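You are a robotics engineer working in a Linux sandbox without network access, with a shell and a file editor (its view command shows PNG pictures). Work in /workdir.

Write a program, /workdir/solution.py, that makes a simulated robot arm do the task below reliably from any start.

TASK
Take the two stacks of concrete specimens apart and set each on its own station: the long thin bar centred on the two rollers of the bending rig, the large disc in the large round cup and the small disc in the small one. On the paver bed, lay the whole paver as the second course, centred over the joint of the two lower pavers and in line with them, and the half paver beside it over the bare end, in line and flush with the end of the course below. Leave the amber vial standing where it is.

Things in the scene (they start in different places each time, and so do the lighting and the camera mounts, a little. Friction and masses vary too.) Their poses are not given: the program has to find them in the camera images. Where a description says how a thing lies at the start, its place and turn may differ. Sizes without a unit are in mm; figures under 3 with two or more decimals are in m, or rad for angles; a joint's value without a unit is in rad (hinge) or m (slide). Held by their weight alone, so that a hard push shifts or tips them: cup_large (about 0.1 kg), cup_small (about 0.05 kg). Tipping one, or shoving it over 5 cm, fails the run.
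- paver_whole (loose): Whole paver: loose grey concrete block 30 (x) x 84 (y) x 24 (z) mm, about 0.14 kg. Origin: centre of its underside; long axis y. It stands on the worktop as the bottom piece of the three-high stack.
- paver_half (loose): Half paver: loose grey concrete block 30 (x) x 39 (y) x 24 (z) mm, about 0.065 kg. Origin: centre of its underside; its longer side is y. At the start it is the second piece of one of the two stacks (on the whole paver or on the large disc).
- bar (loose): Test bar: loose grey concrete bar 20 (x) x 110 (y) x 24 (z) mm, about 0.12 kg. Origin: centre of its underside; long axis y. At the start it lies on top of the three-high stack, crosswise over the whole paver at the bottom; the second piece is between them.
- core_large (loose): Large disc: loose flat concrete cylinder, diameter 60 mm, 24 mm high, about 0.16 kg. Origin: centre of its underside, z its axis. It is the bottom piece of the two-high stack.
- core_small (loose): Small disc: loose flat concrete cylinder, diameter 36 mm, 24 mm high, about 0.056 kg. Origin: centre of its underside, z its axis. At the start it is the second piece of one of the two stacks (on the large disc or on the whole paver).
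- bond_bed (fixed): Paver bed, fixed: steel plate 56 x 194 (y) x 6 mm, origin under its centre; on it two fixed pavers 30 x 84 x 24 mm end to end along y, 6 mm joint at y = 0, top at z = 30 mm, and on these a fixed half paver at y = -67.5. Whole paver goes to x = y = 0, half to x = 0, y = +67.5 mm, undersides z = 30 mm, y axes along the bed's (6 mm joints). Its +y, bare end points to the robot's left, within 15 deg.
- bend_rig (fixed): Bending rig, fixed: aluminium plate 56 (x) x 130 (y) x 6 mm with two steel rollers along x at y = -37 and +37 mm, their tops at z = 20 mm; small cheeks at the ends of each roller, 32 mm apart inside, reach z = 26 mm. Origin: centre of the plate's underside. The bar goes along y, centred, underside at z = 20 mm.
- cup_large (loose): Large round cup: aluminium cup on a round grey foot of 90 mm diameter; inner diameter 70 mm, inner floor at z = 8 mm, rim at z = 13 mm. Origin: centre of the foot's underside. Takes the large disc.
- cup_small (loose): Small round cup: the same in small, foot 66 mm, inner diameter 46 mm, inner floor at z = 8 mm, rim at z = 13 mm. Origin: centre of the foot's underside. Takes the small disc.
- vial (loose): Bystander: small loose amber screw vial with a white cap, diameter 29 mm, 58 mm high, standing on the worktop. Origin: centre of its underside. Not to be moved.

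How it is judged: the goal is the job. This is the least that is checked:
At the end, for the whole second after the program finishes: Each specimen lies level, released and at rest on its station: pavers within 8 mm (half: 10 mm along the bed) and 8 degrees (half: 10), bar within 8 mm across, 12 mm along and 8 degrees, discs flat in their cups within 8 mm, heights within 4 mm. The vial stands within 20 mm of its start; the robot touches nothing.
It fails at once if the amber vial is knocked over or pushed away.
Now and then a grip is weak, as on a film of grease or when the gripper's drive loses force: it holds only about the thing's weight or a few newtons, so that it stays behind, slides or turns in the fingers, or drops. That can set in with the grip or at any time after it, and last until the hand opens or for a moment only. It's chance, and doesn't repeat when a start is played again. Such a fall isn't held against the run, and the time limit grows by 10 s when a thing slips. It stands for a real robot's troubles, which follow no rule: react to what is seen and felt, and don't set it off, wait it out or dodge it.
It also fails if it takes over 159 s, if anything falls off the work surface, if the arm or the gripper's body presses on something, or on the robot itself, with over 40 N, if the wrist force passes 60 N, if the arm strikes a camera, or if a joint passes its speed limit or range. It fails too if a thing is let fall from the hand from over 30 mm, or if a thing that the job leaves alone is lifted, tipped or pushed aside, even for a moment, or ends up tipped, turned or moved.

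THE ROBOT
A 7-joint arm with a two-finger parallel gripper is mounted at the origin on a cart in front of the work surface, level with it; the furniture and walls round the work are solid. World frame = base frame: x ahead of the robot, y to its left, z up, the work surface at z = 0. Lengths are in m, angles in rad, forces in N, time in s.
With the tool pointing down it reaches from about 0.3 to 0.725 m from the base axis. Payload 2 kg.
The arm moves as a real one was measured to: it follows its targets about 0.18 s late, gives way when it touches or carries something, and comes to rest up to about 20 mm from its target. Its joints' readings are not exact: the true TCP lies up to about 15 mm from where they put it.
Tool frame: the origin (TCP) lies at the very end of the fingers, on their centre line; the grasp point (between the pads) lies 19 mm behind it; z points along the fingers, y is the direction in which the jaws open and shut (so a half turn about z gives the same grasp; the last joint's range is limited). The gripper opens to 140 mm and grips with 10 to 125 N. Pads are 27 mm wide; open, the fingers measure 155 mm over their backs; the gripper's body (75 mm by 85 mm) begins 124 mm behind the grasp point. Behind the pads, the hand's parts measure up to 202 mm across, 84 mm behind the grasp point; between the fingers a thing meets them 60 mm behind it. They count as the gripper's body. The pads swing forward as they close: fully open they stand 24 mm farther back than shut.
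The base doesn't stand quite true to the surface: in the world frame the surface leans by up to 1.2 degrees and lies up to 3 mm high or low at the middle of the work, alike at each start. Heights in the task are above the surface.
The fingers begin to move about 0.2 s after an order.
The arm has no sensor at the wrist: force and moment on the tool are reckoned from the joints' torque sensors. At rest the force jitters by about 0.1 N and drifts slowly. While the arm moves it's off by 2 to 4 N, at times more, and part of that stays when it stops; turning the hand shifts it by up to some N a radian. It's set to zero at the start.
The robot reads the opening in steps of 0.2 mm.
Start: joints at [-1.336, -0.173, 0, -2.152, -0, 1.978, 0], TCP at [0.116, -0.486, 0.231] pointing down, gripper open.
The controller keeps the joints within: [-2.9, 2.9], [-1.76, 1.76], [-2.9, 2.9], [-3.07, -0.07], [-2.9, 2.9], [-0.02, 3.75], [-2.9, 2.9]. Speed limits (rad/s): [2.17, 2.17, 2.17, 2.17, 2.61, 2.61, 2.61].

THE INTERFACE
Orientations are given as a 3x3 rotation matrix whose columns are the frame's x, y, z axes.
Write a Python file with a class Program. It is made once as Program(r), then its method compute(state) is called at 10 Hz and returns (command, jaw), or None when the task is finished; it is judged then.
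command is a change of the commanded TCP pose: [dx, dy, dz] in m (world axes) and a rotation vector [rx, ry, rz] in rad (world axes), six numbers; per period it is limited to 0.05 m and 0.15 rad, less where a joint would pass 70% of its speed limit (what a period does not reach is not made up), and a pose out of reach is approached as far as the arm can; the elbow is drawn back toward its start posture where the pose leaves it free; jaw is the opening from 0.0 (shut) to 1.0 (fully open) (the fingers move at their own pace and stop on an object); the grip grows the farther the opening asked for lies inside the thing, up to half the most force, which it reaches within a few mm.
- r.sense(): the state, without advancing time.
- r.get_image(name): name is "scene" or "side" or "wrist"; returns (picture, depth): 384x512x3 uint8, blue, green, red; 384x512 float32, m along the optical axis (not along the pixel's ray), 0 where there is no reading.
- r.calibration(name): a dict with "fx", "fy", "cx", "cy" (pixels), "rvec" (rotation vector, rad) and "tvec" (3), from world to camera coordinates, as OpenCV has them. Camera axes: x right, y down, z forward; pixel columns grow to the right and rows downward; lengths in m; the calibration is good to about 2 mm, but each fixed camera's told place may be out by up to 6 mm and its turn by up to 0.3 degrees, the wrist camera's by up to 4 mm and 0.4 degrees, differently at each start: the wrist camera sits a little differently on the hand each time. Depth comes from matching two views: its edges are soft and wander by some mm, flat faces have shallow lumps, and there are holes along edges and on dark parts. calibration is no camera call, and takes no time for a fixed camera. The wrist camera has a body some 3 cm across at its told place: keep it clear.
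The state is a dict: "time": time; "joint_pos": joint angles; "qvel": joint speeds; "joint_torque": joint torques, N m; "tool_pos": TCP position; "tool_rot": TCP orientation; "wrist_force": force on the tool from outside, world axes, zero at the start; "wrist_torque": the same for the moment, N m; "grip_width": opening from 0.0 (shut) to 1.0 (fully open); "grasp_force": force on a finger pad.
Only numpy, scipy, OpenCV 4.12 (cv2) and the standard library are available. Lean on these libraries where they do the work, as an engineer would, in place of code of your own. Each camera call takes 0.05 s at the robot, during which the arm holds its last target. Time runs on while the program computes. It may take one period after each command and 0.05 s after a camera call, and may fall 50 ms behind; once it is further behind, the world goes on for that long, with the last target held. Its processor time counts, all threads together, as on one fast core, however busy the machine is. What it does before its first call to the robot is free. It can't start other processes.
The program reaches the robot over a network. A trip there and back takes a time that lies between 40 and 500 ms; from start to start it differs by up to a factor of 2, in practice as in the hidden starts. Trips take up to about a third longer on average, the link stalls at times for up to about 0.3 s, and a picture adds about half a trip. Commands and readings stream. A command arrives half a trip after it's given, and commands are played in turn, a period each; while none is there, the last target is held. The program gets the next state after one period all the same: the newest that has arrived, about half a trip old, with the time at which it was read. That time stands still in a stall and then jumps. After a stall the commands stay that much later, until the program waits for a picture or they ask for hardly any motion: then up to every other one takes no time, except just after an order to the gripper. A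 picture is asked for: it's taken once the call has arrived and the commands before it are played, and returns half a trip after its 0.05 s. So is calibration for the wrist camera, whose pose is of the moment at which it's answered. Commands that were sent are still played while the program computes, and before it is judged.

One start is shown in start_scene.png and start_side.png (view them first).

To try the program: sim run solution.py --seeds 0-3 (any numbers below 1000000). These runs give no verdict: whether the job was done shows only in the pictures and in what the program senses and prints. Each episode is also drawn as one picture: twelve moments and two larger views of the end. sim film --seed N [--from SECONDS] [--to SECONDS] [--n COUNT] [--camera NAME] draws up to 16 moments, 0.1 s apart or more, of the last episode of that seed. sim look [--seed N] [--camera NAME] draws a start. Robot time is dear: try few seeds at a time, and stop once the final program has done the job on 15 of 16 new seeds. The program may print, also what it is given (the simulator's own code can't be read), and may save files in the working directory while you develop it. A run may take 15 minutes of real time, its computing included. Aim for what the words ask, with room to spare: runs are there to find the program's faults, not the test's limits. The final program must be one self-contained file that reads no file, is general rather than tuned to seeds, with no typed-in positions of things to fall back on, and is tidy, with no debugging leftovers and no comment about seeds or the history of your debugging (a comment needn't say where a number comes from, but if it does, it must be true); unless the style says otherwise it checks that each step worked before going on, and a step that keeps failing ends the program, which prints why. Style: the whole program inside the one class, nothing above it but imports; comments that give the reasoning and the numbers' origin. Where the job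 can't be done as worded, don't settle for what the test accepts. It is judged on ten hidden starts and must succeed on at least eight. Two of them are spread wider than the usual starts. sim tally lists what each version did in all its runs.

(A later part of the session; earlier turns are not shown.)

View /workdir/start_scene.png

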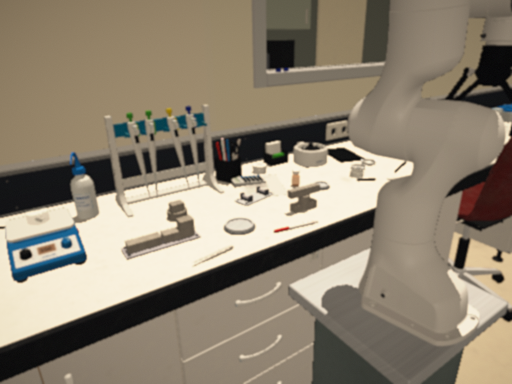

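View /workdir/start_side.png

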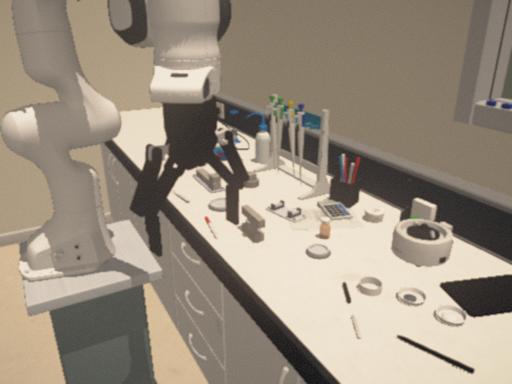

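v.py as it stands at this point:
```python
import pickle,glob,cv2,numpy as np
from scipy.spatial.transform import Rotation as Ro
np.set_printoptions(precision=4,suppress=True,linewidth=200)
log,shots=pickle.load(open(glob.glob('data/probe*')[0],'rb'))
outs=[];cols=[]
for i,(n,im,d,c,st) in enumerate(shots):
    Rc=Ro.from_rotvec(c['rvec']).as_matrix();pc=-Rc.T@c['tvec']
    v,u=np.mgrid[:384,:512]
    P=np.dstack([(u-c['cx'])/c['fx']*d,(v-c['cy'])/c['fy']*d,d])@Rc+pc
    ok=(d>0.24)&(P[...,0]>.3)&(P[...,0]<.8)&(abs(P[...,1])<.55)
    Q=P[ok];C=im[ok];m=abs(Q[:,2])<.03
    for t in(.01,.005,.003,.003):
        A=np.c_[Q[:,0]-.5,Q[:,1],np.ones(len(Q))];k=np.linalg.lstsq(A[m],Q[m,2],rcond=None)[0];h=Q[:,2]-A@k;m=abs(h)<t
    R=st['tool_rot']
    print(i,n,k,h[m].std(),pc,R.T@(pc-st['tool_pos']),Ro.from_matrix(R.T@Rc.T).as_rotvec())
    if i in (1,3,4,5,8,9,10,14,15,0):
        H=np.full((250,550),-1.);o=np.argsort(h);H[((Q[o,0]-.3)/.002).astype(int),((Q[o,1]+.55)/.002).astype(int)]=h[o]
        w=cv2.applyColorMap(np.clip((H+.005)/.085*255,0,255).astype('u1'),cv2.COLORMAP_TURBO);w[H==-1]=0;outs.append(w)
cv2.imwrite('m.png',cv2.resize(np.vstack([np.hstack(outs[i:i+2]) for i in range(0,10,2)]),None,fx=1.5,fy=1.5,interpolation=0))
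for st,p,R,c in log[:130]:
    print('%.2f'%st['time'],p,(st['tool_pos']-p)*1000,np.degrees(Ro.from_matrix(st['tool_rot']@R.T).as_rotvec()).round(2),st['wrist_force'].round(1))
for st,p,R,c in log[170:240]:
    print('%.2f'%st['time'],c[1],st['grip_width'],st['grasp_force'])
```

```bash
cd /workdir; cat > solution.py <<'E'
from collections import deque
from itertools import product
from types import SimpleNamespace

import cv2
import numpy as np
from scipy.optimize import least_squares
from scipy.spatial.transform import Rotation


class Program:
    """Takes the two stacks of specimens apart and sets each piece on its station.

    The joint readings may be 15 mm out while the cups leave 5 mm of play, so nothing is
    gripped or set down on the strength of a far view. A survey finds roughly where things
    are; the wrist camera then measures piece and station again from just above, and only
    the last few centimetres are travelled blind. Every piece goes through one loop: look
    at it, and unless it lies well on its station, move it. That loop checks the work and
    also recovers from slips and drops.

    Lengths are in mm and poses are 4x4 matrices. Plans are made in the "table frame": the
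    robot's frame, levelled picture by picture so that the worktop is z = 0. The steps are
    generators that yield one command per period.
    """

    class Failure(Exception):
        """The job cannot go on."""

    class Mishap(Exception):
        """A step went wrong; the piece has to be looked at again."""

    # Shapes are lists of (kind, centre, size). A "ring" has size (outer diameter, inner
    # diameter, height). A piece's origin is its centre, so that it is the same either way
    # up. Sizes are the task's, except the cups' walls and feet and the rig's rollers and
    # cheeks, which were measured in depth pictures. Two boxes stand in for a roller.
    SHAPES = {
        "bar": [("box", (0, 0, 0), (20, 110, 24))],
        "paver_whole": [("box", (0, 0, 0), (30, 84, 24))],
        "paver_half": [("box", (0, 0, 0), (30, 39, 24))],
        "core_large": [("ring", (0, 0, 0), (60, 0, 24))],
        "core_small": [("ring", (0, 0, 0), (36, 0, 24))],
        "bond_bed": [("box", (0, 0, 3), (56, 194, 6)), ("box", (0, -45, 18), (30, 84, 24)),
                     ("box", (0, 45, 18), (30, 84, 24)), ("box", (0, -67.5, 42), (30, 39, 24))],
        "bend_rig": [("box", (0, 0, 3), (56, 130, 6))]
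                    + [("box", (0, y, 13), (32, wide, high))
                       for y in (-37, 37) for wide, high in ((7, 14), (13, 7))]
                    + [("box", (x, y, 16), (6, 18, 20)) for x in (-19, 19) for y in (-37, 37)],
        "cup_large": [("ring", (0, 0, 2), (90, 0, 4)), ("ring", (0, 0, 4), (80, 0, 8)),
                      ("ring", (0, 0, 6.5), (80, 70, 13))],
        "cup_small": [("ring", (0, 0, 2), (66, 0, 4)), ("ring", (0, 0, 4), (56, 0, 8)),
                      ("ring", (0, 0, 6.5), (56, 46, 13))],
        "vial": [("ring", (0, 0, 29), (29, 0, 58))],
    }
    # Piece: (station, the piece's centre on it, how far the station rises above the seat).
    GOALS = {
        "bar": ("bend_rig", (0, 0, 32), 6),
        "paver_whole": ("bond_bed", (0, 0, 42), 24),
        "paver_half": ("bond_bed", (0, 67.5, 42), 24),
        "core_large": ("cup_large", (0, 0, 20), 5),
        "core_small": ("cup_small", (0, 0, 20), 5),
    }
    THICK = 24  # every piece's height

    # Height maps cover the arm's reach over the worktop, in cells about as large as a
    # pixel of the survey. The worktop's front edge is just short of x = 300.
    CELL, MAP_CORNER, MAP_SHAPE, FRONT_EDGE = 2.0, np.array([200.0, -660.0]), (320, 660), 305
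    # Places of the TCP from which the camera covers the reach, with the fingers above the
    # tallest clutter. They say nothing about where the things are.
    SURVEY = ((540, -290, 290), (570, 0, 290), (540, 290, 290))
    DOWN = np.diag([1.0, -1.0, -1.0])  # tool pointing down, camera towards the base
    STROKE = 140.0
    TIP = 9.0       # fingertips above a piece's underside: clears a cup's 5 mm rim
    SQUEEZE = 10.0  # full grip comes "within a few mm" of overclosing
    ATTEMPTS = 6
    GOOD_FIT = 0.25  # share of a silhouette that a right fit may leave unexplained

    def __init__(self, r):
        self.r = r
        self.state = None
        self.poses = {}     # what is known of every thing, in the table frame
        self.levels = []    # (tool x and y, robot-to-table transform) of every picture
        self.clutter = None
        self.held = None    # the piece in the hand, its width and its pose in the tool frame
        self.opening = self.STROKE
        self.unsettled = set()  # pieces not yet seen lying well on their stations
        self.steps = self._job()

    def compute(self, state):
        self.state = state
        try:
            return next(self.steps)
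        except StopIteration:
            return None
        except (self.Failure, self.Mishap) as reason:
            self._say(f"stopped: {reason}")
            return None

    def _say(self, text):
        print(f"[{self.state['time']:5.1f} s] {text}")

    # ------------------------------------------------------------------ geometry

    @staticmethod
    def _pose(position=(0, 0, 0), rotation=np.eye(3)):
        pose = np.eye(4)
        pose[:3, :3], pose[:3, 3] = rotation, position
        return pose

    @staticmethod
    def _turn(*rotvec):
        return Rotation.from_rotvec(rotvec).as_matrix()

    @staticmethod
    def _rotvec(rotation):
        return Rotation.from_matrix(rotation).as_rotvec()

    @staticmethod
    def _swing(start, end):
        """The shortest rotation that takes one direction to another."""
        return Rotation.align_vectors([end], [start])[0].as_matrix()

    @staticmethod
    def _apply(pose, points):
        return np.asarray(points) @ pose[:3, :3].T + pose[:3, 3]

    @staticmethod
    def _grow(image, cells):
        disc = cv2.getStructuringElement(cv2.MORPH_ELLIPSE, (2 * cells + 1, 2 * cells + 1))
        if image.dtype == bool:
            return cv2.dilate(image.astype(np.uint8), disc) > 0
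        return cv2.dilate(image, disc)

    @staticmethod
    def _lean(pose):
        """Angle between a pose's z axis and the vertical, whichever way up."""
        return np.arccos(min(1.0, abs(pose[2, 2])))

    def _raised(self, pose, height):
        return self._pose((0, 0, height)) @ pose

    def _is_round(self, name):
        return self.SHAPES[name][0][0] == "ring"

    def _size(self, piece):
        x, y, z = self.SHAPES[piece][0][2]
        return np.array([x, x if self._is_round(piece) else y, z], float)

    def _outline(self, shape, pose):
        """Points that span a shape: the corners of its boxes, the rims of its rings."""
        corners = np.array(list(product((-0.5, 0.5), repeat=3)))
        rims = np.array([(np.cos(a) / 2, np.sin(a) / 2, z)
                         for a in np.arange(16) * np.pi / 8 for z in (-0.5, 0.5)])
        return self._apply(pose, np.vstack([
            corners * size + centre if kind == "box" else rims * (size[0], size[0], size[2]) + centre
            for kind, centre, size in shape]))

    def _span(self, name, pose):
        """Lowest and highest z of a thing."""
        z = self._outline(self.SHAPES[name], pose)[:, 2]
        return z.min(), z.max()

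    def _seat(self, piece):
        """Pose of a piece that lies exactly on its station."""
        station, centre, _ = self.GOALS[piece]
        return self.poses[station] @ self._pose(centre)

    def _split(self, pose):
        """A tool orientation as (tilt x, tilt y, yaw), the yaw being the one that the last
        joint reaches: that joint stands at about the tool's bearing minus its yaw."""
        tilt = self._swing((0, 0, -1), pose[:3, 2])
        flat = tilt.T @ pose[:3, :3]
        bearing = np.arctan2(pose[1, 3], pose[0, 3])
        yaw = (np.arctan2(flat[1, 0], flat[0, 0]) - bearing + np.pi) % (2 * np.pi) - np.pi + bearing
        return np.r_[self._rotvec(tilt)[:2], yaw]

    def _join(self, position, angles):
        return self._pose(position, self._turn(*angles[:2], 0) @ self._turn(0, 0, angles[2]) @ self.DOWN)

    @staticmethod
    def _cast(shape, pose, origin, rays):
        """How far along each ray the shape is met (inf if not). Vectors are (3, ...) arrays."""
        back = pose[:3, :3].T.astype(np.float32)
        offset = np.asarray(origin, np.float32).reshape(3, -1) - pose[:3, 3:].astype(np.float32)
        start, step = back @ offset, back @ rays.reshape(3, -1) + np.float32(1e-9)
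        nearest = np.full(step.shape[1], np.inf, np.float32)
        for kind, centre, size in shape:
            at = start - np.float32(centre)[:, None]

            def slab(axis):
                middle, half = -at[axis] / step[axis], size[axis] / 2 / np.abs(step[axis])
                return middle - half, middle + half

            def tube(diameter):
                square = step[0] ** 2 + step[1] ** 2
                middle = -(at[0] * step[0] + at[1] * step[1]) / square
                miss = (at[0] + middle * step[0]) ** 2 + (at[1] + middle * step[1]) ** 2
                room = diameter ** 2 / 4 - miss
                half = np.sign(room) * np.sqrt(np.abs(room) / square)
                return middle - half, middle + half

            enter, leave = slab(2)
            for near, far in (slab(0), slab(1)) if kind == "box" else (tube(size[0]),):
                enter, leave = np.maximum(enter, near), np.minimum(leave, far)
            if kind == "ring" and size[1]:
                near, far = tube(size[1])
                enter = np.where((near < enter) & (enter < far), far, enter)
            nearest = np.minimum(nearest, np.where(enter < leave, enter, np.inf))
        return nearest.reshape(rays.shape[1:])

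    # ------------------------------------------------------------------ height maps

    def _cells(self, points):
        index = np.rint((np.asarray(points)[..., :2] - self.MAP_CORNER) / self.CELL).astype(int)
        index = np.clip(index, 0, np.array(self.MAP_SHAPE) - 1)
        return index[..., 0], index[..., 1]

    def _grid(self):
        rows, columns = np.indices(self.MAP_SHAPE) * self.CELL
        return rows + self.MAP_CORNER[0], columns + self.MAP_CORNER[1]

    def _from_above(self, name, pose, x, y):
        """Height of a thing over the grid x, y; zero beside it."""
        sky = 200.0
        rays = np.zeros((3,) + x.shape, np.float32)
        rays[2] = -1
        origin = np.stack([x, y, np.full(x.shape, sky)])
        return np.maximum(sky - self._cast(self.SHAPES[name], pose, origin, rays), 0)

    def _drawn(self, names):
        """Height map of known things, drawn from their shapes."""
        heights = np.zeros(self.MAP_SHAPE, np.float32)
        x, y = self._grid()
        for name in names:
            rows, columns = self._cells(self._outline(self.SHAPES[name], self.poses[name]))
            part = np.s_[rows.min():rows.max() + 1, columns.min():columns.max() + 1]
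            heights[part] = np.maximum(heights[part], self._from_above(name, self.poses[name], x[part], y[part]))
        return heights

    def _obstacles(self, without=None):
        return np.maximum(self.clutter, self._drawn(n for n in self.poses if n != without))

    def _height_map(self, views):
        """Measured heights, and where they are known. Pixels on steep slopes are mostly
        smeared edges and count little; a nearer camera counts more."""
        sums = np.zeros((2, np.prod(self.MAP_SHAPE)))
        for view in views:
            slope = cv2.morphologyEx(view.points[..., 2], cv2.MORPH_GRADIENT, np.ones((3, 3)))
            points = view.points[view.valid]
            weight = (500 / np.linalg.norm(points - view.camera[:3, 3], axis=1)) ** 6
            weight /= 1 + (slope[view.valid] / 6) ** 2
            cells = np.ravel_multi_index(self._cells(points), self.MAP_SHAPE)
            sums += [np.bincount(cells, w, sums.shape[1]) for w in (weight, weight * points[:, 2])]
        weight, total = (cv2.GaussianBlur(s.reshape(self.MAP_SHAPE), (3, 3), 0.6) for s in sums)
        known = (weight > 0.01) & (self._grid()[0] > self.FRONT_EDGE)
        return np.where(known, total / np.maximum(weight, 0.01), 0).astype(np.float32), known

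    def _match(self, height_map, name, guess, turns, allowed, blind_cost):
        """Slides a thing's top view, and a bare border round it, over a height map.

        Only heights from the thing's underside to a little above its top count, so what it
        rests on does not matter. Returns the pose and the squared error relative to that of
        an empty patch; unseen cells cost `blind_cost` on that scale."""
        floor, top = self._span(name, guess)
        heights, known = height_map
        reach = np.linalg.norm(self._outline(self.SHAPES[name], guess)[:, :2] - guess[:2, 3], axis=1).max()
        border = 4
        half = int(reach / self.CELL) + border + 1
        x, y = (np.indices((2 * half + 1, 2 * half + 1)) - half) * self.CELL
        left, upper, wide, high = cv2.boundingRect(allowed.astype(np.uint8))
        part = np.s_[upper:upper + high + 2 * half, left:left + wide + 2 * half]
        seen = np.pad(known, half)[part].astype(np.float32)
        rise = np.clip(np.pad(heights, half)[part] - floor, 0, top - floor + 12).astype(np.float32)
        layers = np.dstack([seen * rise ** 2, seen * rise, seen, 1 - seen])
        barred = ~allowed[upper:upper + high, left:left + wide]
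        best = (None, np.inf)
        for turn in turns:
            pose = self._pose((0, 0, guess[2, 3]), self._turn(0, 0, turn) @ guess[:3, :3])
            model = np.maximum(self._from_above(name, pose, x, y) - floor, 0).astype(np.float32)
            mask = self._grow(model > 0, border)
            model = cv2.GaussianBlur(model, (0, 0), 0.8) * mask
            energy = np.sum(model ** 2)
            kernel = np.dstack([mask, -2 * model, model ** 2, mask * blind_cost * energy / mask.sum()])
            cost = cv2.matchTemplate(layers, (kernel / energy).astype(np.float32), cv2.TM_CCORR)
            cost[barred] = np.inf
            row, column = np.unravel_index(cost.argmin(), cost.shape)
            if cost[row, column] < best[1]:
                pose[:2, 3] = self.MAP_CORNER + self.CELL * np.array([upper + row, left + column])
                best = (pose, cost[row, column])
        return best

    # ------------------------------------------------------------------ wrist pictures

    def _read_camera(self):
        """The wrist camera's optics, and its told pose on the hand."""
        told = self.r.calibration("wrist")
        self.state = self.r.sense()
        self.optics = np.array([[told["fx"], 0, told["cx"]], [0, told["fy"], told["cy"]], [0, 0, 1]])
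        rows, columns = np.indices((384, 512))
        pixels = np.stack([columns, rows, np.ones_like(rows)])
        self.rays = np.tensordot(np.linalg.inv(self.optics), pixels, 1).astype(np.float32)
        to_camera = self._pose(1000 * np.ravel(told["tvec"]), self._turn(*np.ravel(told["rvec"])))
        self.mount = np.linalg.inv(to_camera @ self._measured())

    def _project(self, camera, points):
        pixels = self._apply(np.linalg.inv(camera), points) @ self.optics.T
        return (pixels[..., :2] / pixels[..., 2:]).astype(np.float32)

    def _correct_mount(self, pictures):
        """Corrects the camera's told place (up to 4 mm out) from the open fingertips, whose
        inner front corners are known points of the hand. The fingers are black, so the
        brightest of several pictures shows them against a clean background."""
        grey = np.max([cv2.cvtColor(p, cv2.COLOR_BGR2GRAY) for p in pictures], axis=0).astype(np.float32)
        z, half, front = -self._setback(self.STROKE), self.STROKE / 2, -13.5
        run = np.linspace(-10, 10, 101)  # across an edge, from the background into the finger

        def edge(x, y):
            points = np.dstack(np.broadcast_arrays(x, y, z))
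            profile = cv2.remap(grey, self._project(self.mount, points), None, cv2.INTER_LINEAR).mean(axis=0)
            return run[np.argmin(np.gradient(cv2.GaussianBlur(profile, (0, 0), 2).ravel()))]

        corners = []
        for side in (-1, 1):
            inner = half + edge(np.linspace(-4, 4, 9)[:, None], side * (half + run))
            corners.append((front + edge(front + run, side * (inner + np.linspace(2, 5, 7))[:, None]),
                            side * inner, z))
        scale = self.STROKE / (corners[1][1] - corners[0][1])
        place = (front, 0, z) - scale * (np.mean(corners, axis=0) - self.mount[:3, 3])
        if np.linalg.norm(place - self.mount[:3, 3]) < 10:  # more than that is a misreading
            self.mount[:3, 3] = place
        else:
            self._say("fingertips not seen clearly; using the camera's told place")

    def _snap(self):
        """Takes a picture once the arm is at rest, so that the tool pose belongs to it."""
        for _ in range(3):
            yield from self._rest()
            picture, depth = self.r.get_image("wrist")
            self.state = self.r.sense()
            self.sent.extend([self.sent[-1]] * self.sent.maxlen)
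            if np.abs(self.state["qvel"]).max() < 0.06:
                break
        return SimpleNamespace(picture=picture, depth=depth * np.float32(1000), tool=self._measured(),
                               opening=self._width())

    def _develop(self, shot):
        """Turns a picture into points in the table frame, with the hand masked out."""
        camera = shot.tool @ self.mount
        local = (self.rays * shot.depth).reshape(3, -1)

        def points_in(frame):
            frame = frame.astype(np.float32)
            return (frame[:3, :3] @ local + frame[:3, 3:]).T.reshape(*shot.depth.shape, 3)

        # The pads are drawn from their size; the linkage behind them is whatever is that near.
        back = self._setback(shot.opening)
        hand = ((shot.depth > 0) & (points_in(self.mount)[..., 2] < -back - 40)).astype(np.uint8)
        hand = cv2.morphologyEx(hand, cv2.MORPH_CLOSE, np.ones((9, 9)))
        for side in (-1, 1):
            pad = [("box", (0, side * (shot.opening / 2 + 4), -back - 35), (27, 8, 70))]
            pixels = self._project(self.mount, self._outline(pad, np.eye(4)))
            cv2.fillConvexPoly(hand, cv2.convexHull(np.rint(pixels).astype(np.int32)), 1)
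        valid = (shot.depth > 0) & ~self._grow(hand > 0, 4)

        # The worktop is the plane that holds most points: fit, trim and fit again.
        sample = points_in(camera)[::4, ::4][valid[::4, ::4]].astype(float)
        sample = sample[(sample[:, 0] > self.FRONT_EDGE) & (np.abs(sample[:, 2]) < 45)]
        if len(sample) < 300:
            raise self.Failure("the wrist camera does not see the worktop")
        design = np.c_[sample[:, :2] - shot.tool[:2, 3], np.ones(len(sample))]
        plane = np.array([0, 0, np.median(sample[:, 2])])
        for band in (15, 8, 5, 3, 2, 2):
            near = np.abs(sample[:, 2] - design @ plane) < band
            plane = np.linalg.lstsq(design[near], sample[near, 2], rcond=None)[0]
        level = (self._pose((*shot.tool[:2, 3], 0), self._swing((-plane[0], -plane[1], 1), (0, 0, 1)))
                 @ self._pose((*-shot.tool[:2, 3], -plane[2])))
        self.levels.append((shot.tool[:2, 3], level))
        return SimpleNamespace(depth=shot.depth, valid=valid, points=points_in(level @ camera),
                               camera=level @ camera, tool=level @ shot.tool)

    def _look(self):
        return self._develop((yield from self._snap()))

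    def _fit(self, view, name, guess, freedoms, beside=None):
        """Moves a thing until its rendered depth agrees with the picture's.

        `freedoms` picks from shifts along (0-2) and turns about (3-5) its own axes. `beside`
        maps the other things to draw to their poses. Anything below the thing's underside is
        flattened to that height. Returns the pose and the share of it left unexplained."""
        shape = self.SHAPES[name]
        pixels = self._project(view.camera, self._outline(shape, guess))
        low = np.maximum(pixels.min(axis=0) - 12, 0).astype(int)
        high = np.maximum(pixels.max(axis=0) + 13, 0).astype(int)
        part = np.s_[low[1]:high[1], low[0]:high[0]]
        if view.valid[part].sum() < 100:
            return guess, np.inf
        eye = view.camera[:3, 3]
        rays = np.tensordot(view.camera[:3, :3].astype(np.float32), self.rays[(slice(None),) + part], 1)
        background = np.float32(-eye[2]) / rays[2]
        for other, pose in (beside or {}).items():
            if np.linalg.norm(pose[:2, 3] - guess[:2, 3]) < 180:
                background = np.minimum(background, self._cast(self.SHAPES[other], pose, eye, rays))
        body = self._cast(shape, guess, eye, rays) < background
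        used = self._grow(body, 7) & view.valid[part]
        seen = np.sum(body & used)
        if seen < max(100, 0.15 * body.sum()):
            return guess, np.inf
        floor = (np.float32(max(self._span(name, guess)[0], 0) - eye[2]) / rays[2])[used]
        measured = np.minimum(view.depth[part][used], floor)
        # Turns are counted in mm at the thing's edge, so that one step size suits all.
        half = np.ptp(self._outline(shape, np.eye(4)), axis=0) / 2
        lever = [max(np.delete(half, axis)) for axis in range(3)]

        def moved(values):
            change = np.zeros(6)
            change[list(freedoms)] = values
            return guess @ self._pose(change[:3], self._turn(*change[3:] / lever))

        def errors(values):
            depth = np.minimum(self._cast(shape, moved(values), eye, rays), background)
            depth = cv2.GaussianBlur(depth, (7, 7), 1.1)  # as soft as the camera's edges
            return (np.minimum(depth[used], floor) - measured).astype(float)

        def slopes(values):  # steps of about a pixel, as finer ones would change no pixel
            steps = 0.8 * np.eye(len(values))
            return np.stack([errors(values + s) - errors(values - s) for s in steps], axis=1) / 1.6

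        result = least_squares(errors, np.zeros(len(freedoms)), slopes, loss="soft_l1", f_scale=2.0,
                               x_scale=3.0, ftol=5e-3, max_nfev=8)
        return moved(result.x), np.sum(np.abs(result.fun) > 5) / seen

    def _others(self, *left_out):
        return {name: pose for name, pose in self.poses.items() if name not in left_out}

    def _measure(self, view, name, guess, beside, turns=(0,), radius=24):
        """Pose and misfit of a thing expected within `radius` of a guess. The default covers
        the disagreement between a far view and a near one."""
        if not hasattr(view, "height_map"):
            view.height_map = self._height_map([view])
        x, y = self._grid()
        near = np.hypot(x - guess[0, 3], y - guess[1, 3]) < radius
        pose, _ = self._match(view.height_map, name, guess, turns, near, blind_cost=0.1)
        freedoms = [0, 1, 2, 3, 4] if name in self.GOALS else [0, 1]
        return self._fit(view, name, pose, freedoms + ([] if self._is_round(name) else [5]), beside)

    def _measure_station(self, view, station, without=None):
        """Updates a station's pose and that of the pieces on it; tells whether it was seen."""
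        old = self.poses[station]
        riders = [p for p, goal in self.GOALS.items() if goal[0] == station and p not in self.unsettled]
        pose, misfit = self._measure(view, station, old, self._others(station, without))
        for piece in riders:
            self.poses[piece] = pose @ np.linalg.inv(old) @ self.poses[piece] if misfit < self.GOOD_FIT \
                else self.poses[piece]
        if misfit < self.GOOD_FIT:
            self.poses[station] = pose
        return misfit < self.GOOD_FIT

    def _find_stray(self, view, piece):
        """Looks for a fallen piece, lying any way up, among whatever was not there before."""
        heights, known = self._height_map([view])
        new = known & (heights - self._grow(self._obstacles(piece), 3) > 9)
        new = cv2.morphologyEx(new.astype(np.uint8), cv2.MORPH_OPEN, np.ones((4, 4)))
        count, labels, stats, _ = cv2.connectedComponentsWithStats(new)
        size, (x, y) = self._size(piece), self._grid()
        largest = np.prod(np.sort(size)[1:]) / self.CELL ** 2
        blobs = [i for i in range(1, count) if 40 < stats[i, cv2.CC_STAT_AREA] < 2.5 * largest]
        blobs.sort(key=lambda i: -stats[i, cv2.CC_STAT_AREA])
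        beside = self._others(piece)
        freedoms = range(5 if self._is_round(piece) else 6)
        for blob in blobs[:3]:
            points = np.stack([a[labels == blob] for a in (x, y, heights)], axis=1)
            face, top = self._top_face(points)
            flat = self._apply(np.linalg.inv(face), top)[:, :2].astype(np.float32)
            centre, sides, angle = cv2.minAreaRect(flat)
            face = face @ self._pose((*centre, 0), self._turn(0, 0, np.radians(angle)))
            # Try the ways of lying whose top face is nearest in size to the one seen.
            ways = [(0, 1, 2), (2, 0, 1), (0, 2, 1)]
            if not self._is_round(piece):
                ways += [(1, 0, 2), (2, 1, 0), (1, 2, 0)]
            ways.sort(key=lambda way: np.abs(size[list(way[:2])] - sides).sum())
            fits = []
            for way in ways[:3]:
                axes = np.eye(3)[list(way)]
                axes[0] *= np.linalg.det(axes)
                pose = face @ self._pose((0, 0, -size[way[2]] / 2), axes)
                for _ in range(2):
                    pose, misfit = self._fit(view, piece, pose, freedoms, beside)
                fits.append((misfit, pose))
            misfit, pose = min(fits, key=lambda fit: fit[0])
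            if misfit < self.GOOD_FIT and self._span(piece, pose)[0] > -3:
                return pose
        return None

    def _top_face(self, points):
        """The upward plane that holds most of the points (RANSAC), and those points."""
        trios = points[np.random.default_rng(0).integers(len(points), size=(200, 3))]
        normals = np.cross(trios[:, 1] - trios[:, 0], trios[:, 2] - trios[:, 0])
        normals /= np.linalg.norm(normals, axis=1, keepdims=True) + 1e-9
        inside = np.abs(normals @ points.T - np.sum(normals * trios[:, 0], axis=1)[:, None]) < 2
        top = points[inside[np.argmax(inside.sum(axis=1) * (np.abs(normals[:, 2]) > 0.6))]]
        normal = np.linalg.svd(top - top.mean(axis=0), full_matrices=False)[2][2]
        return self._pose(top.mean(axis=0), self._swing((0, 0, 1), normal * np.sign(normal[2]))), top

    # ------------------------------------------------------------------ the arm

    def _measured(self):
        return self._pose(1000 * np.asarray(self.state["tool_pos"]), self.state["tool_rot"])

    def _width(self):
        return self.STROKE * self.state["grip_width"]

    @staticmethod
    def _setback(opening):
        """How far the fingertips stand behind the TCP: they swing on an arc, which a 100 mm
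        link makes 24 mm deep at full opening, as the task has it."""
        return 100 - np.sqrt(100 ** 2 - (opening / 2 - 5) ** 2)

    def _level_at(self, place):
        """The levelling of the nearest picture; the latest one if it is about as near."""
        if not self.levels:
            return np.eye(4)
        distances = [np.linalg.norm(at - place[:2]) for at, _ in self.levels]
        distances[-1] -= 60
        return self.levels[np.argmin(distances)][1]

    def _to_robot(self, pose):
        return np.linalg.inv(self._level_at(pose[:3, 3])) @ pose

    def _here(self):
        """The arm's present target, in the table frame."""
        return self._level_at(self.target[:3, 3]) @ self.target

    def _tick(self, target=None, trim=(1, 1, 1)):
        """One period: commands the target plus a bias that cancels the arm's standing error.

        The error is the measured pose against the commands of four and five periods ago (the
        measured lag, network included). That lag varies, so the bias is only learnt along
        directions in which the target is slow. `trim` switches learning (horizontal, vertical,
        rotation) off, as is needed in contact."""
        if target is not None:
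            self.target = target
        self.trail.append(self.target)
        if self.state["time"] > self.last_time:
            self.last_time = self.state["time"]
            now, old, older = self._measured(), self.sent[-4], self.sent[-5]
            error = np.r_[(old[:3, 3] + older[:3, 3]) / 2 - now[:3, 3], self._rotvec(old[:3, :3] @ now[:3, :3].T)]
            travel = np.ptp([pose[:3, 3] for pose in self.trail], axis=0)
            turn = np.linalg.norm(self._rotvec(self.trail[0][:3, :3] @ self.target[:3, :3].T))
            slow = 1 / (1 + (np.array([np.hypot(*travel[:2]) / 15, travel[2] / 15, turn / 0.05])) ** 4)
            gain = np.array([0.45, 0.45, 0.2]) * slow * trim * (1, slow[0], slow[0])
            self.bias += np.repeat(gain, (2, 1, 3)) * (error - self.bias)
            limit = np.repeat((25, 0.06), 3)
            self.bias = np.clip(self.bias, -limit, limit)
        last = self.sent[-1]
        shift = self.target[:3, 3] + self.bias[:3] - last[:3, 3]
        turn = self._rotvec(self._turn(*self.bias[3:]) @ self.target[:3, :3] @ last[:3, :3].T)
        shift *= min(1, 45 / (np.linalg.norm(shift) + 1e-9))  # inside the limits per period
        turn *= min(1, 0.145 / (np.linalg.norm(turn) + 1e-9))
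        self.sent.append(self._pose(last[:3, 3] + shift, self._turn(*turn) @ last[:3, :3]))
        yield np.r_[shift / 1000, turn], self.opening / self.STROKE
        if self.held and self._width() < self.held.width - 0.7 * self.SQUEEZE:
            self._lose_piece()

    def _lose_piece(self):
        piece, place = self.held.piece, self._measured()[:2, 3]
        self.poses[piece][:2, 3] = place
        self.held = None
        raise self.Mishap(f"{piece} slipped out of the fingers")

    def _rest(self):
        """Waits out the lag, then until the arm has stopped."""
        for period in range(20):
            if period >= 3 and np.abs(self.state["qvel"]).max() < 0.08:
                return
            yield from self._tick(trim=(0, 0, 0))

    def _settle(self, tolerance):
        """Holds until the arm is on its target: horizontally to `tolerance`, or for 2.5 s."""
        hits = 0
        for _ in range(25):
            yield from self._tick()
            error = self._measured()[:3, 3] - self.target[:3, 3]
            hits = hits + 1 if np.hypot(*error[:2]) < tolerance and abs(error[2]) < 3 else 0
            if hits == 2:
                return
        if np.linalg.norm(error) > 6:
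            raise self.Mishap(f"the arm stays {np.linalg.norm(error):.0f} mm from its target")

    @staticmethod
    def _ease(share):
        share = np.clip(share, 0, 1)
        return share * share * (3 - 2 * share)

    def _duration(self, distance, angle=0.0):
        """Time for an eased move: means of 260 mm/s and 0.9 rad/s put the peaks inside the
        joints' limits, and 1.3 m/s2 loads the grip little beyond the piece's weight."""
        distance = abs(distance)
        return max(distance / 260, np.sqrt(6 * distance / 1300), angle / 0.9, np.sqrt(angle), 1e-3)

    def _curve(self, start, goal, bulge, shares):
        """Poses along a path that bows sideways by `bulge`."""
        chord = goal[:3, 3] - start[:3, 3]
        aside = bulge * np.array([-chord[1], chord[0], 0]) / (np.hypot(*chord[:2]) + 1e-9)
        first, last = self._split(start), self._split(goal)
        return [self._join(start[:3, 3] + s * chord + 4 * s * (1 - s) * aside, first + s * (last - first))
                for s in shares]

    def _move(self, goal, cruise=None, bulge=0.0):
        """Moves to a pose; given a `cruise` height, by rising, crossing and sinking, with the
        corners rounded. Backs off if it runs into something."""
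        start, end = self.target, self._to_robot(goal)
        rise = sink = 0.0
        if cruise is not None:
            rise, sink = max(cruise - self._here()[2, 3], 0), max(cruise - goal[2, 3], 0)
        start, end = self._raised(start, rise), self._raised(end, sink)
        turn = self._split(end) - self._split(start)
        swing = np.arctan2(end[1, 3], end[0, 3]) - np.arctan2(start[1, 3], start[0, 3])
        across = self._duration(np.hypot(np.linalg.norm(end[:3, 3] - start[:3, 3]), 2.5 * bulge),
                                max(np.linalg.norm(turn), 0.8 * abs(swing - turn[2])))
        up, down = self._duration(rise), self._duration(sink)
        sinking = max(0.75 * up + across - 0.25 * down, up)
        times = np.arange(1, np.ceil(10 * max(sinking + down, 0.75 * up + across)) + 1) / 10
        force = np.array(self.state["wrist_force"])
        for t, pose in zip(times, self._curve(start, end, bulge, self._ease((times - 0.75 * up) / across))):
            pose[2, 3] -= rise * (1 - self._ease(t / up)) + sink * self._ease((t - sinking) / down)
            yield from self._tick(pose)
            if np.linalg.norm(self.state["wrist_force"] - force) > 22:  # motion alone gives up to 10 N
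                yield from self._tick(self._raised(self._measured(), 10), trim=(0, 0, 0))
                raise self.Mishap("the hand ran into something")

    def _lower(self, goal):
        """Goes slowly straight to a pose, and stops where it meets resistance. Returns how
        far above the pose it ended."""
        start, end = self.target, self._to_robot(goal)
        periods = int(np.linalg.norm(end[:3, 3] - start[:3, 3]) / 3.5) + 3
        path = self._curve(start, end, 0, self._ease(np.arange(1, periods + 1) / periods))
        force = self.state["wrist_force"][2]
        for period in range(periods + 12):
            yield from self._tick(path[min(period, periods - 1)], trim=(1, period > periods + 3, 1))
            short = self._measured()[2, 3] - end[2, 3]
            if self.state["wrist_force"][2] - force > 8:  # twice the error due to motion
                yield from self._tick(self._raised(end, short), trim=(0, 0, 0))
                break
            if period >= periods and short < 1.5:
                break
        return short

    # ------------------------------------------------------------------ planning

    def _hand_points(self, opening):
        """Points on the outside of pads, linkage, body, camera and wrist, in the tool frame."""
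        half, back = opening / 2, self._setback(opening)
        sides = (-1, 1)
        pads = [(x, s * (half + y), -back - z) for x, s, y, z in
                product((-13.5, 0, 13.5), sides, (1, 8), (0, 20, 45))]
        links = [(x, s * (half + y), -back - 68) for x, s, y in product((-19, 19), sides, (0, 16, 32))]
        body = list(product((-38, 38), (-65, 0, 65), (-143,)))
        camera = self.mount[:3, 3] + np.array(list(product((-22, 22), (-22, 22), (18,))))
        wrist = list(product((-55, 0, 55), (-55, 0, 55), (-240, -340)))
        return np.vstack([pads, links, body, camera, wrist])

    def _clearance(self, obstacles, tool, points):
        points = self._apply(tool, points)
        return np.min(points[:, 2] - obstacles[self._cells(points)])

    def _awkwardness(self, tool):
        """Cost of a tool pose, in mm of clearance. The camera is best turned to the base, away
        from the tall things along the wall; the last joint must stay off its stop at 2.9 rad;
        and a tilted hand must leave the wrist, 340 mm behind the TCP, within the arm's reach."""
        yaw = self._split(tool)[2]
        joint = abs(np.arctan2(tool[1, 3], tool[0, 3]) - yaw)
        wrist = np.hypot(*(tool[:2, 3] - 340 * tool[:2, 2]))
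        return (0.5 * abs(yaw) + 0.5 * joint + 0.5 * abs(yaw - self._split(self.target)[2])
                + 100 * max(joint - 2.5, 0) + 0.2 * max(290 - wrist, wrist - 720, 0))

    def _best(self, options, piece):
        """Picks from (tool pose, gripped width, cost) the one that leaves the hand room, with
        the wider of two openings if it can. Returns the option and that opening."""
        obstacles = self._grow(self._obstacles(piece), 2)
        rated = []
        for option in options:
            tool, width, cost = option
            cost += self._awkwardness(tool)
            for play, tightness in ((28, 0), (14, 2)):
                opening = min(width + play, self.STROKE)
                room = min(self._clearance(obstacles, tool, self._hand_points(w)) for w in (width, opening))
                rated.append((cost + tightness + 3 * max(3 - room, 0), option, opening))
        return min(rated, key=lambda entry: entry[0])[1:]

    def _plan_grip(self, piece):
        """The tool pose, width and opening with which to grip a piece as it lies.

        The plain grip comes from above, across the narrow side. Shifted, shallower, less
        tilted and end-to-end grips are for a piece that fell next to something. One on its
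        side is gripped at 45 degrees, so that 45 degrees the other way sets it upright."""
        pose, size = self.poses[piece], self._size(piece)
        centre, up = pose[:3, 3], pose[:3, 2] * (1 if pose[2, 2] > 0 else -1)
        lean = self._lean(pose)
        if not self._is_round(piece):
            axes = [(pose[:3, 0], size[0], 0), (pose[:3, 1], size[1], 15)]
        else:
            level = np.cross(up, (0, 0, 1)) if lean > 0.1 else pose[:3, 0]
            level /= np.linalg.norm(level)
            axes = [(self._turn(*up * a) @ level, size[0], 0) for a in np.arange(12) * np.pi / 12]
        options = []
        for (jaw, width, cost), flip in product(axes, (1, -1)):
            if abs(jaw[2]) > 0.7:
                continue
            if lean > np.pi / 4:
                outs = [(s * up + (0, 0, 1), 0) for s in (1, -1)]
            elif lean > 0.06:
                outs = [(up, 0), (up + (0, 0, 1), 2), ((0, 0, 1), 4)]
            else:
                outs = [((0, 0, 1), 0)]
            slides = (0, -20, 20) if size[1] > 80 and width == size[0] else (0,)
            for (out, tilt_cost), slide, shallow in product(outs, slides, (0, 4, 8)):
                out = np.divide(out, np.linalg.norm(out))
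                y = flip * (jaw - out * (jaw @ out))
                y /= np.linalg.norm(y)
                reach = self._setback(width) + self.THICK / 2 - self.TIP - shallow
                tool = self._pose(centre + slide * pose[:3, 1] - reach * out,
                                  np.c_[np.cross(y, -out), y, -out])
                options.append((tool, width, cost + tilt_cost + abs(slide) / 4 + shallow + 10 * abs(jaw[2])))
        (tool, width, _), opening = self._best(options, piece)
        return tool, width, opening

    def _plan_release(self, seats):
        """The seat, of several equivalent ones, at which to let go, and the opening."""
        to_tool = np.linalg.inv(self.held.pose)
        (tool, _, _), opening = self._best([(s @ to_tool, self.held.width, 0) for s in seats], self.held.piece)
        return tool @ self.held.pose, opening

    def _spun(self, seat, count):
        return [seat @ self._pose(rotation=self._turn(0, 0, 2 * np.pi * i / count)) for i in range(count)]

    def _free_spot(self):
        """The emptiest place on the worktop at mid-reach, where the hand can tilt any way."""
        x, y = self._grid()
        room = cv2.distanceTransform((self._obstacles(self.held.piece) < 7).astype(np.uint8), cv2.DIST_L2, 3)
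        score = np.minimum(room * self.CELL, 120) - 0.03 * np.hypot(x - self.target[0, 3], y - self.target[1, 3])
        score[(x < 380) | (np.abs(np.hypot(x, y) - 490) > 70) | (np.abs(y) > 380)] = -np.inf
        return x.flat[score.argmax()], y.flat[score.argmax()]

    def _travel(self, goal):
        """Goes to a pose, passing 22 mm over everything on the way. A carried piece is kept
        that low, and is led round the vial, the other things and the worktop's edge where it
        can be, so that a fall does little harm."""
        start = self._here()
        obstacles = self._obstacles(self.held and self.held.piece)
        points = self._hand_points(max(self.opening, self._width()))
        distance = np.linalg.norm(goal[:2, 3] - start[:2, 3])
        shares, bulge = np.linspace(0, 1, 8 + int(distance / 15)), 0.0
        if self.held:
            points = np.vstack([points, self._outline(self.SHAPES[self.held.piece], self.held.pose)])
            x, y = self._grid()
            vial = np.hypot(x - self.poses["vial"][0, 3], y - self.poses["vial"][1, 3])
            risk = (1 + cv2.blur(self._grow(np.clip(obstacles / 12, 0, 3), 15), (15, 15))
                    + 30 * np.clip(1 - vial / 130, 0, 1) + np.clip((380 - x) / 8, 0, None)
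                    + np.clip((np.hypot(x, y) - 650) / 5, 0, None))

            def exposure(bow):
                path = np.array([pose[:2, 3] for pose in self._curve(start, goal, bow, shares)])
                return risk[self._cells(path[1:])] @ np.linalg.norm(np.diff(path, axis=0), axis=1)

            bulge = min(np.linspace(-1, 1, 9) * min(0.5 * distance, 160), key=exposure)
        obstacles = self._grow(obstacles, 6)
        cruise = max(pose[2, 3] + 22 - self._clearance(obstacles, pose, points)
                     for pose in self._curve(start, goal, bulge, shares))
        yield from self._move(goal, min(cruise, 200), bulge)

    # ------------------------------------------------------------------ the job

    def _job(self):
        self._read_camera()
        self.target, self.bias, self.last_time = self._measured(), np.zeros(6), -1.0
        self.sent = deque([self.target] * 5, maxlen=5)
        self.trail = deque([self.target] * 8, maxlen=8)
        self.unsettled = set(self.GOALS)
        shots = []
        for place in self.SURVEY:
            yield from self._move(self._pose(place, self.DOWN))
            shots.append((yield from self._snap()))
        self._correct_mount([shot.picture for shot in shots])
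        self._take_stock([self._develop(shot) for shot in shots])

        yield from self._deliver("bar")
        on_paver, on_disc = yield from self._tell_apart()
        order = ["bar", on_paver, "paver_whole", on_disc, "core_large"]
        # A fall may disturb pieces already set down, which puts them back on the list.
        for _ in range(3 * len(order)):
            waiting = [piece for piece in order if piece in self.unsettled]
            if not waiting:
                self._say("all five pieces were seen lying on their stations")
                return
            yield from self._deliver(waiting[0])
        raise self.Failure("pieces keep being disturbed")

    def _take_stock(self, views):
        """Finds everything in the survey, the most distinctive things first, each barring its
        place to those after it. What is left over is clutter."""
        heights, known = self._height_map(views)
        x, y = self._grid()
        free = (np.hypot(x, y) < 740) & (x > self.FRONT_EDGE + 15)
        any_way = np.radians(np.arange(0, 180, 7.5))
        for name, z, turns in (("bond_bed", 0, np.radians(np.arange(-30, 31, 5))),
                               ("bar", 2.5 * self.THICK, any_way), ("bend_rig", 0, any_way),
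                               ("vial", 0, (0,)), ("core_large", 0.5 * self.THICK, (0,)),
                               ("cup_large", 0, (0,)), ("cup_small", 0, (0,))):
            # The piece on the large disc would spoil its match, so it is sliced off.
            seen = np.minimum(heights, self.THICK) if name == "core_large" else heights
            pose, cost = self._match((seen, known), name, self._pose((0, 0, z)), turns, free, blind_cost=0.6)
            if cost > 0.45:
                raise self.Failure(f"{name} is not to be found in the survey")
            self.poses[name] = pose
            free &= ~self._grow(self._drawn([name]) > 0, 12)
        # What lies under the bar and on the disc is measured later; these are first guesses.
        bar, disc = self.poses["bar"], self.poses["core_large"]
        self.poses["paver_whole"] = self._raised(bar, -2 * self.THICK)
        self.poses["core_small"] = self._raised(bar, -self.THICK)
        self.poses["paver_half"] = self._raised(disc, self.THICK)
        taken = self._grow(self._drawn(self.poses) > 0, 9) | (np.hypot(x - bar[0, 3], y - bar[1, 3]) < 65)
        self.clutter = np.where(taken, 0, np.maximum(cv2.medianBlur(heights, 5), 0)).astype(np.float32)

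    def _tell_apart(self):
        """With the bar gone, sees which second piece lies on the whole paver and which on the
        large disc. Returns them in that order."""
        tops = ["core_small", "paver_half"]
        guess = self.poses["core_small"]
        any_way = np.radians(np.arange(0, 180, 10))
        for _ in range(2):
            view = yield from self._hover("core_small")
            fits = {top: self._measure(view, top, guess, {}, (0,) if self._is_round(top) else any_way)
                    for top in tops}
            tops.sort(key=lambda top: fits[top][1])
            if fits[tops[0]][1] < self.GOOD_FIT:
                self.poses[tops[0]] = fits[tops[0]][0]
                self.poses[tops[1]] = self._raised(self.poses["core_large"], self.THICK)
                return tops
        raise self.Failure("neither the half paver nor the small disc lies where the bar was")

    def _hover(self, piece):
        """Looks at a piece from 35 mm above it, between fingers that are well apart."""
        pose = self.poses[piece]
        if self._lean(pose) < np.pi / 4:
            yaw = self._split(self._plan_grip(piece)[0])[2]
        else:
            yaw = 0.0
        self.opening = self._size(piece)[0] + 50
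        goal = self._join((*pose[:2, 3], self._span(piece, pose)[1] + 35), (0, 0, yaw))
        if np.linalg.norm(goal[:3, 3] - self._here()[:3, 3]) > 15:
            yield from self._travel(goal)
        return (yield from self._look())

    def _locate(self, piece):
        """Measures a piece from close by, searching for it first if it is not where expected."""
        turns = (0,) if self._is_round(piece) else np.radians(np.arange(0, 180, 10))
        for _ in range(3):
            view = yield from self._hover(piece)
            guess = self.poses[piece]
            pose, misfit = self._measure(view, piece, guess, self._others(piece),
                                         turns if self._lean(guess) < 0.1 else (0,))
            if misfit < self.GOOD_FIT:
                self.poses[piece] = pose
                return view
            yield from self._search(piece)
        raise self.Failure(f"{piece} cannot be measured")

    def _search(self, piece):
        """Finds a piece that went astray: first near its last place, then everywhere."""
        x, y = self.poses[piece][:2, 3]
        self.opening = self.STROKE
        for place in [(min(x + 40, 590), y, 150), *sorted(self.SURVEY, key=lambda p: abs(p[1] - y))]:
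            yield from self._travel(self._pose(place, self.DOWN))
            view = yield from self._look()
            pose = self._find_stray(view, piece)
            if pose is not None:
                self._say(f"found {piece} at {np.round(pose[:3, 3])}, leaning {np.degrees(self._lean(pose)):.0f} deg")
                self.poses[piece] = pose
                return
        raise self.Failure(f"{piece} is nowhere to be seen")

    def _lies_well(self, view, piece):
        """Whether a piece just measured is on its station, to about half the allowed errors."""
        if np.linalg.norm(self._seat(piece)[:2, 3] - self.poses[piece][:2, 3]) > 30:
            return False
        if not self._measure_station(view, self.GOALS[piece][0]):
            self._say(f"{self.GOALS[piece][0]} is not seen clearly; going by its last measurement")
        error = np.linalg.inv(self._seat(piece)) @ self.poses[piece]
        x, y, z = error[:3, 3]
        lean = np.degrees(self._lean(error))
        twist = 0 if self._is_round(piece) else np.degrees(np.arccos(min(1, abs(error[1, 1]))))
        self._say(f"{piece} is off its seat by {x:.1f}, {y:.1f}, {z:.1f} mm, lean {lean:.1f}, twist {twist:.1f} deg")
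        # A disc that lies flat in its cup cannot be more than the cup's 5 mm of play off centre.
        return np.hypot(x, y) < (6 if self._is_round(piece) else 4.5) and abs(z) < 2 and lean < 3 and twist < 4

    def _deliver(self, piece):
        """Looks at a piece and moves it, until it is seen to lie well on its station."""
        for attempt in range(self.ATTEMPTS + 1):
            try:
                view = yield from self._locate(piece)
                if self._lies_well(view, piece):
                    self.unsettled.discard(piece)
                    return
                if attempt < self.ATTEMPTS:
                    yield from self._pick(piece)
                    yield from self._place(piece)
            except self.Mishap as reason:
                self._say(str(reason))
                if self.held:
                    raise
                self.opening = max(self.opening, self._size(piece)[0] + 14)
                yield from self._search(piece)
        raise self.Failure(f"{piece} is not on its station after {self.ATTEMPTS} attempts")

    def _pick(self, piece):
        tool, width, self.opening = self._plan_grip(piece)
        back_off = self._pose((0, 0, -(self.THICK - self.TIP + 8)))  # tips just clear of the top
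        yield from self._move(tool @ back_off)
        yield from self._settle(2.0)
        if (yield from self._lower(tool)) > 6:
            yield from self._move(tool @ back_off)
            raise self.Mishap(f"the fingers met something on the way down to {piece}")
        self.opening = width - self.SQUEEZE
        for _ in range(15):
            yield from self._tick(trim=(0, 0, 0))
            if self.state["grasp_force"] > 20 and self._width() < width + 4:
                break
        if abs(self._width() - width) > 4:
            reason = f"the fingers closed to {self._width():.0f} mm on {piece}, not to {width:.0f} mm"
            yield from self._let_go(width + 14)
            raise self.Mishap(reason)
        # The jaws centre the piece and turn it square to them.
        pose = np.linalg.inv(self._level_at(tool[:3, 3]) @ self._measured()) @ self.poses[piece]
        pose[1, 3] = 0
        if self._is_round(piece):
            axis = pose[:3, 2] * (1, 0, 1) / np.hypot(pose[0, 2], pose[2, 2])
            pose[:3, :3] = np.c_[(0, 1, 0), np.cross(axis, (0, 1, 0)), axis]
        else:
            axis = pose[:3, np.argmax(np.abs(pose[1, :2]))]
            pose[:3, :3] = self._swing(axis, (0, np.sign(axis[1]), 0)) @ pose[:3, :3]
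        if pose[2, 2] > 0:
            pose[:3, :3] = pose[:3, :3] @ self.DOWN
        self.held = SimpleNamespace(piece=piece, width=width, pose=pose)

    def _measure_held(self, view):
        """Updates the pose of the piece in the hand, and masks it out of the view."""
        piece = self.held.piece
        about = 3 + np.argmax(np.abs(self.held.pose[1, :2]))  # it can only turn about the jaws' axis
        fits = []
        for turn in (0, 0.3, -0.3, 0.7, -0.7):
            pose = view.tool @ self._pose(rotation=self._turn(0, turn, 0)) @ self.held.pose
            fits.append(self._fit(view, piece, pose, (0, 1, 2, about), self._others(piece)))
            if fits[-1][1] < 0.5 * self.GOOD_FIT:
                break
        pose, misfit = min(fits, key=lambda fit: fit[1])
        if misfit < self.GOOD_FIT:
            self.held.pose = np.linalg.inv(view.tool) @ pose
        pixels = self._project(view.camera, self._outline(self.SHAPES[piece], pose))
        mask = cv2.fillConvexPoly(np.zeros(view.valid.shape, np.uint8),
                                  cv2.convexHull(np.rint(pixels).astype(np.int32)), 1)
        view.valid &= ~self._grow(mask > 0, 4)
        return misfit < self.GOOD_FIT

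    def _place(self, piece):
        station, _, rim = self.GOALS[piece]
        spins = 12 if self._is_round(piece) else 2
        if self.held.width != self._size(piece)[0] or self._lean(self.held.pose) > 0.5:
            # This grip would not do at the station: lay the piece flat and grip it afresh.
            self._say(f"laying {piece} flat on the worktop for a better grip")
            seat, opening = self._plan_release(self._spun(self._pose((*self._free_spot(), self.THICK / 2)), 12))
            yield from self._travel(self._raised(seat, 25) @ np.linalg.inv(self.held.pose))
            self._measure_held((yield from self._look()))
            yield from self._set_down(seat, 5, opening)
            return
        seat, opening = self._plan_release(self._spun(self._seat(piece), spins))
        on_station = np.linalg.inv(self.poses[station]) @ seat
        for _ in range(3):
            yield from self._travel(self._raised(seat, rim + 22) @ np.linalg.inv(self.held.pose))
            view = yield from self._look()
            seen = [self._measure_held(view), self._measure_station(view, station, without=piece)]
            seat = self.poses[station] @ on_station
            if all(seen):
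                break
            self._say(f"{station if seen[0] else piece} is not seen clearly")
        yield from self._set_down(seat, rim, opening)

    def _set_down(self, seat, rim, opening):
        """Lines the piece up just above the `rim`, lowers it onto the seat and lets go."""
        piece = self.held.piece
        tool = seat @ np.linalg.inv(self.held.pose)
        yield from self._move(self._raised(tool, rim + 6))
        yield from self._settle(1.0)
        yield from self._lower(self._raised(tool, -1))
        self.poses[piece] = seat
        yield from self._let_go(opening)

    def _let_go(self, opening):
        """Opens the fingers and draws them straight up, clear of the piece."""
        self.held, self.opening = None, min(opening, self.STROKE)
        for _ in range(15):
            yield from self._tick(trim=(0, 0, 0))
            if self._width() > self.opening - 8:
                break
        yield from self._move(self._raised(self._here(), 45))
E
cat > devtail.py <<'E'

import pickle, time as _t, os
Base=Program
np.set_printoptions(precision=1,suppress=True,linewidth=200)
class Program(Base):
    def __init__(s,r):
        super().__init__(r); s.trace=[]; s.shots=[]; s.fits=[]; s.cpu=0; s.tag=None
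    def compute(s,st):
        t=_t.process_time()
        try: out=super().compute(st)
        except Exception:
            import traceback; print(traceback.format_exc()); out=None
        dt=_t.process_time()-t; s.cpu+=dt
        g=s.steps;names=[]
        while g is not None and getattr(g,'gi_code',None): names.append(g.gi_code.co_name); g=g.gi_yieldfrom
        s.trace.append((st,s.target.copy(),s.sent[-1].copy(),s.opening,names,dt))
        if out is None or (len(s.trace)%100==0):
            s.tag=s.tag or '%d'%(s.optics[0,2]*1000)
            if out is None: print('tag',s.tag,'cpu %.1f'%s.cpu)
            if out is None or st['time']>140: pickle.dump(dict(trace=s.trace,shots=s.shots,fits=s.fits,optics=s.optics,mount=s.mount,told=s.told,clutter=s.clutter),open('data/run_%s.pkl'%s.tag,'wb'))
        return out
    def _read_camera(s):
        super()._read_camera(); s.told=s.mount.copy()
    def _correct_mount(s,p):
        super()._correct_mount(p); print('mount',s.mount[:3,3],s.mount[:3,3]-s.told[:3,3])
    def _snap(s):
        shot=yield from super()._snap()
        s.shots.append(dict(shot.__dict__,time=s.state['time'],poses={k:v.copy() for k,v in s.poses.items()},held=s.held and dict(s.held.__dict__),qvel=np.abs(s.state['qvel']).max()))
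        return shot
    def _match(s,hm,name,guess,turns,allowed,blind_cost):
        p,c=super()._match(hm,name,guess,turns,allowed,blind_cost)
        if blind_cost>.3: print('survey',name,p[:3,3],'%.0f'%np.degrees(np.arctan2(p[1,0],p[0,0])),'%.2f'%c)
        return p,c
    def _fit(s,view,name,guess,fr,beside=None):
        p,m=super()._fit(view,name,guess,fr,beside)
        s.fits.append((len(s.shots)-1,name,guess,p,m,list(fr)))
        if VERBOSE or m>.12: print('   %.1f shot %d fit'%(s.state['time'],len(s.shots)-1),name,p[:3,3],'yaw %.1f lean %.1f misfit %.3f'%(np.degrees(np.arctan2(p[1,0],p[0,0])),np.degrees(s._lean(p)),m),'moved',p[:3,3]-guess[:3,3])
        return p,m
    def _measure_held(s,view):
        a=s.held.pose.copy(); o=super()._measure_held(view); b=s.held.pose
        if VERBOSE or np.linalg.norm(b[:3,3]-a[:3,3])>3 or s._lean(b)>.06: print('   held',s.held.piece,a[:3,3],b[:3,3],'lean %.1f'%np.degrees(s._lean(b)),'F %.0f'%s.state['grasp_force'])
        return o
E
cat > mk.sh <<'E'
(cat solution.py; echo "VERBOSE=${V:-0}"; cat devtail.py $1) > dev.py
E
cat > off.py <<'E'
import pickle,glob,cv2,numpy as np,time
from types import SimpleNamespace as NS
from solution import Program
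np.set_printoptions(precision=1,suppress=True,linewidth=250)
log,shots=pickle.load(open(glob.glob('data/probe*')[0],'rb'))
class R:
    def calibration(s,n): return shots[2][3]
    def sense(s): return shots[2][4]
p=Program(R());p._read_camera()
def S(i):
    n,im,d,c,st=shots[i];p.state=st;return NS(picture=im,depth=d*np.float32(1000),tool=p._measured(),opening=p._width())
ss=[S(i) for i in (3,4,5)]
print(p.mount[:3,3]);p._correct_mount([s.picture for s in ss]);print(p.mount[:3,3])
t=time.process_time();vs=[p._develop(s) for s in ss];print(time.process_time()-t)
m0=p._match
def m(*a,**k):
    t=time.process_time();o=m0(*a,**k);print(a[1],o[0][:3,3],o[1],time.process_time()-t);return o
p._match=m
p._take_stock(vs)
for i,n in ((8,'bond_bed'),(14,'bar'),(15,'bar'),(14,'bend_rig'),(9,'bend_rig'),(10,'cup_large'),(15,'cup_large'),(10,'cup_small')):
    v=p._develop(S(i));t=time.process_time();q,mf=p._measure(v,n,p.poses[n],p._others(n));print('  ',n,q[:3,3],np.degrees(p._rotvec(q[:3,:3])),mf,time.process_time()-t)
for n in('core_small','paver_half'):
  for i in(9,14):
    v=p._develop(S(i));q,mf=p._measure(v,n,p.poses['paver_half'],{},np.radians(np.arange(0,180,10)));print('  ',n,q[:3,3],np.degrees(p._rotvec(q[:3,:3])),mf)
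p.target=ss[2].tool
t=time.process_time();print(p._plan_grip('bar'),time.process_time()-t)
t=time.process_time();print(p._plan_grip('core_large'),time.process_time()-t)
E
python3 off.py
```

```text
[ -81.5  -13.5 -224.4]
[ -83.4  -16.4 -221.6]
0.09080790800000016
bond_bed [480. 350.   0.] 0.085251994 0.5033520439999999
bar [ 536. -140.   60.] 0.28497013 0.528382157
bend_rig [ 614. -104.    0.] 0.1240318 0.4715183719999998
vial [576. 182.   0.] 0.12968966 0.017069864000000212
core_large [524.   4.  12.] 0.0531051 0.022878756999999972
cup_large [ 574. -280.    0.] 0.028946398 0.022083916999999786
cup_small [ 374. -386.    0.] 0.038399756 0.022839156999999943
bond_bed [478. 354.   0.] 0.060773578 0.016342161999999938
   bond_bed [476.3 353.6   0. ] [ 0.   0.  11.2] 0.03308886235715504 0.14301043999999985
bar [ 534. -130.   60.] 0.12839547 0.0028953119999997057
   bar [ 532.7 -131.4   59.3] [ -3.6   0.1 176.9] 0.04722604309949564 0.346330397
bar [ 536. -120.   60.] 0.15096569 0.0029110019999998293
   bar [ 533.1 -130.8   59.5] [  0.5   0.7 176.5] 0.04825090470446321 0.426908418
bend_rig [ 612. -102.    0.] 0.09485536 0.03188791400000035
   bend_rig [ 609.2 -101.6    0. ] [ 0.   0.  -2.2] 0.030068337129840545 0.3362413360000005
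bend_rig [ 618. -100.    0.] 0.13103987 0.015585482000000539
   bend_rig [614.4 -98.1   0. ] [ 0.   0.  -2.9] 0.052757078986587186 0.14337143200000035
cup_large [ 576. -274.    0.] 0.016192555 0.010679647999999986
   cup_large [ 575.5 -273.1    0. ] [0. 0. 0.] 0.008812125484666901 0.0962100019999994
cup_large [ 578. -272.    0.] 0.015701294 0.01463189099999962
   cup_large [ 576.2 -272.5    0. ] [0. 0. 0.] 0.0016750418760469012 0.09954809500000028
cup_small [ 376. -384.    0.] 0.025318742 0.014553324000000423
   cup_small [ 377.1 -382.6    0. ] [0. 0. 0.] 0.0054446460980036296 0.11120801700000005
core_small [528.   6.  36.] 0.03277267 0.07974605900000054
   core_small [525.8   6.1  35.4] [ 0.4  3.7 20. ] 0.0388739946380697
core_small [522.   6.  36.] 0.062595546 0.07927704000000002
   core_small [521.6   3.7  35.5] [ -3.3  -1.9 110. ] 0.06650641025641026
paver_half [528.   6.  36.] 0.07568804 0.09307713000000017
   paver_half [528.4   6.8  32.7] [22.7  5.9 92.8] 0.3855421686746988
paver_half [522.   6.  36.] 0.08728421 0.08104429100000043
   paver_half [523.7   6.3  33.1] [ -3.7  37.7 144.9] 0.34502923976608185
(array([[   0.1,    1. ,   -0. ,  536. ],
       [   1. ,   -0.1,   -0. , -140. ],
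       [  -0. ,   -0. ,   -1. ,   56.9],
       [   0. ,    0. ,    0. ,    1. ]]), np.float64(20.0), np.float64(48.0)) 0.026231749999999998
(array([[  1. ,  -0. ,  -0. , 524. ],
       [ -0. ,  -1. ,  -0. ,   4. ],
       [  0. ,  -0. ,  -1. ,   5.8],
       [  0. ,   0. ,   0. ,   1. ]]), np.float64(60.0), np.float64(88.0)) 0.07167503599999936
```

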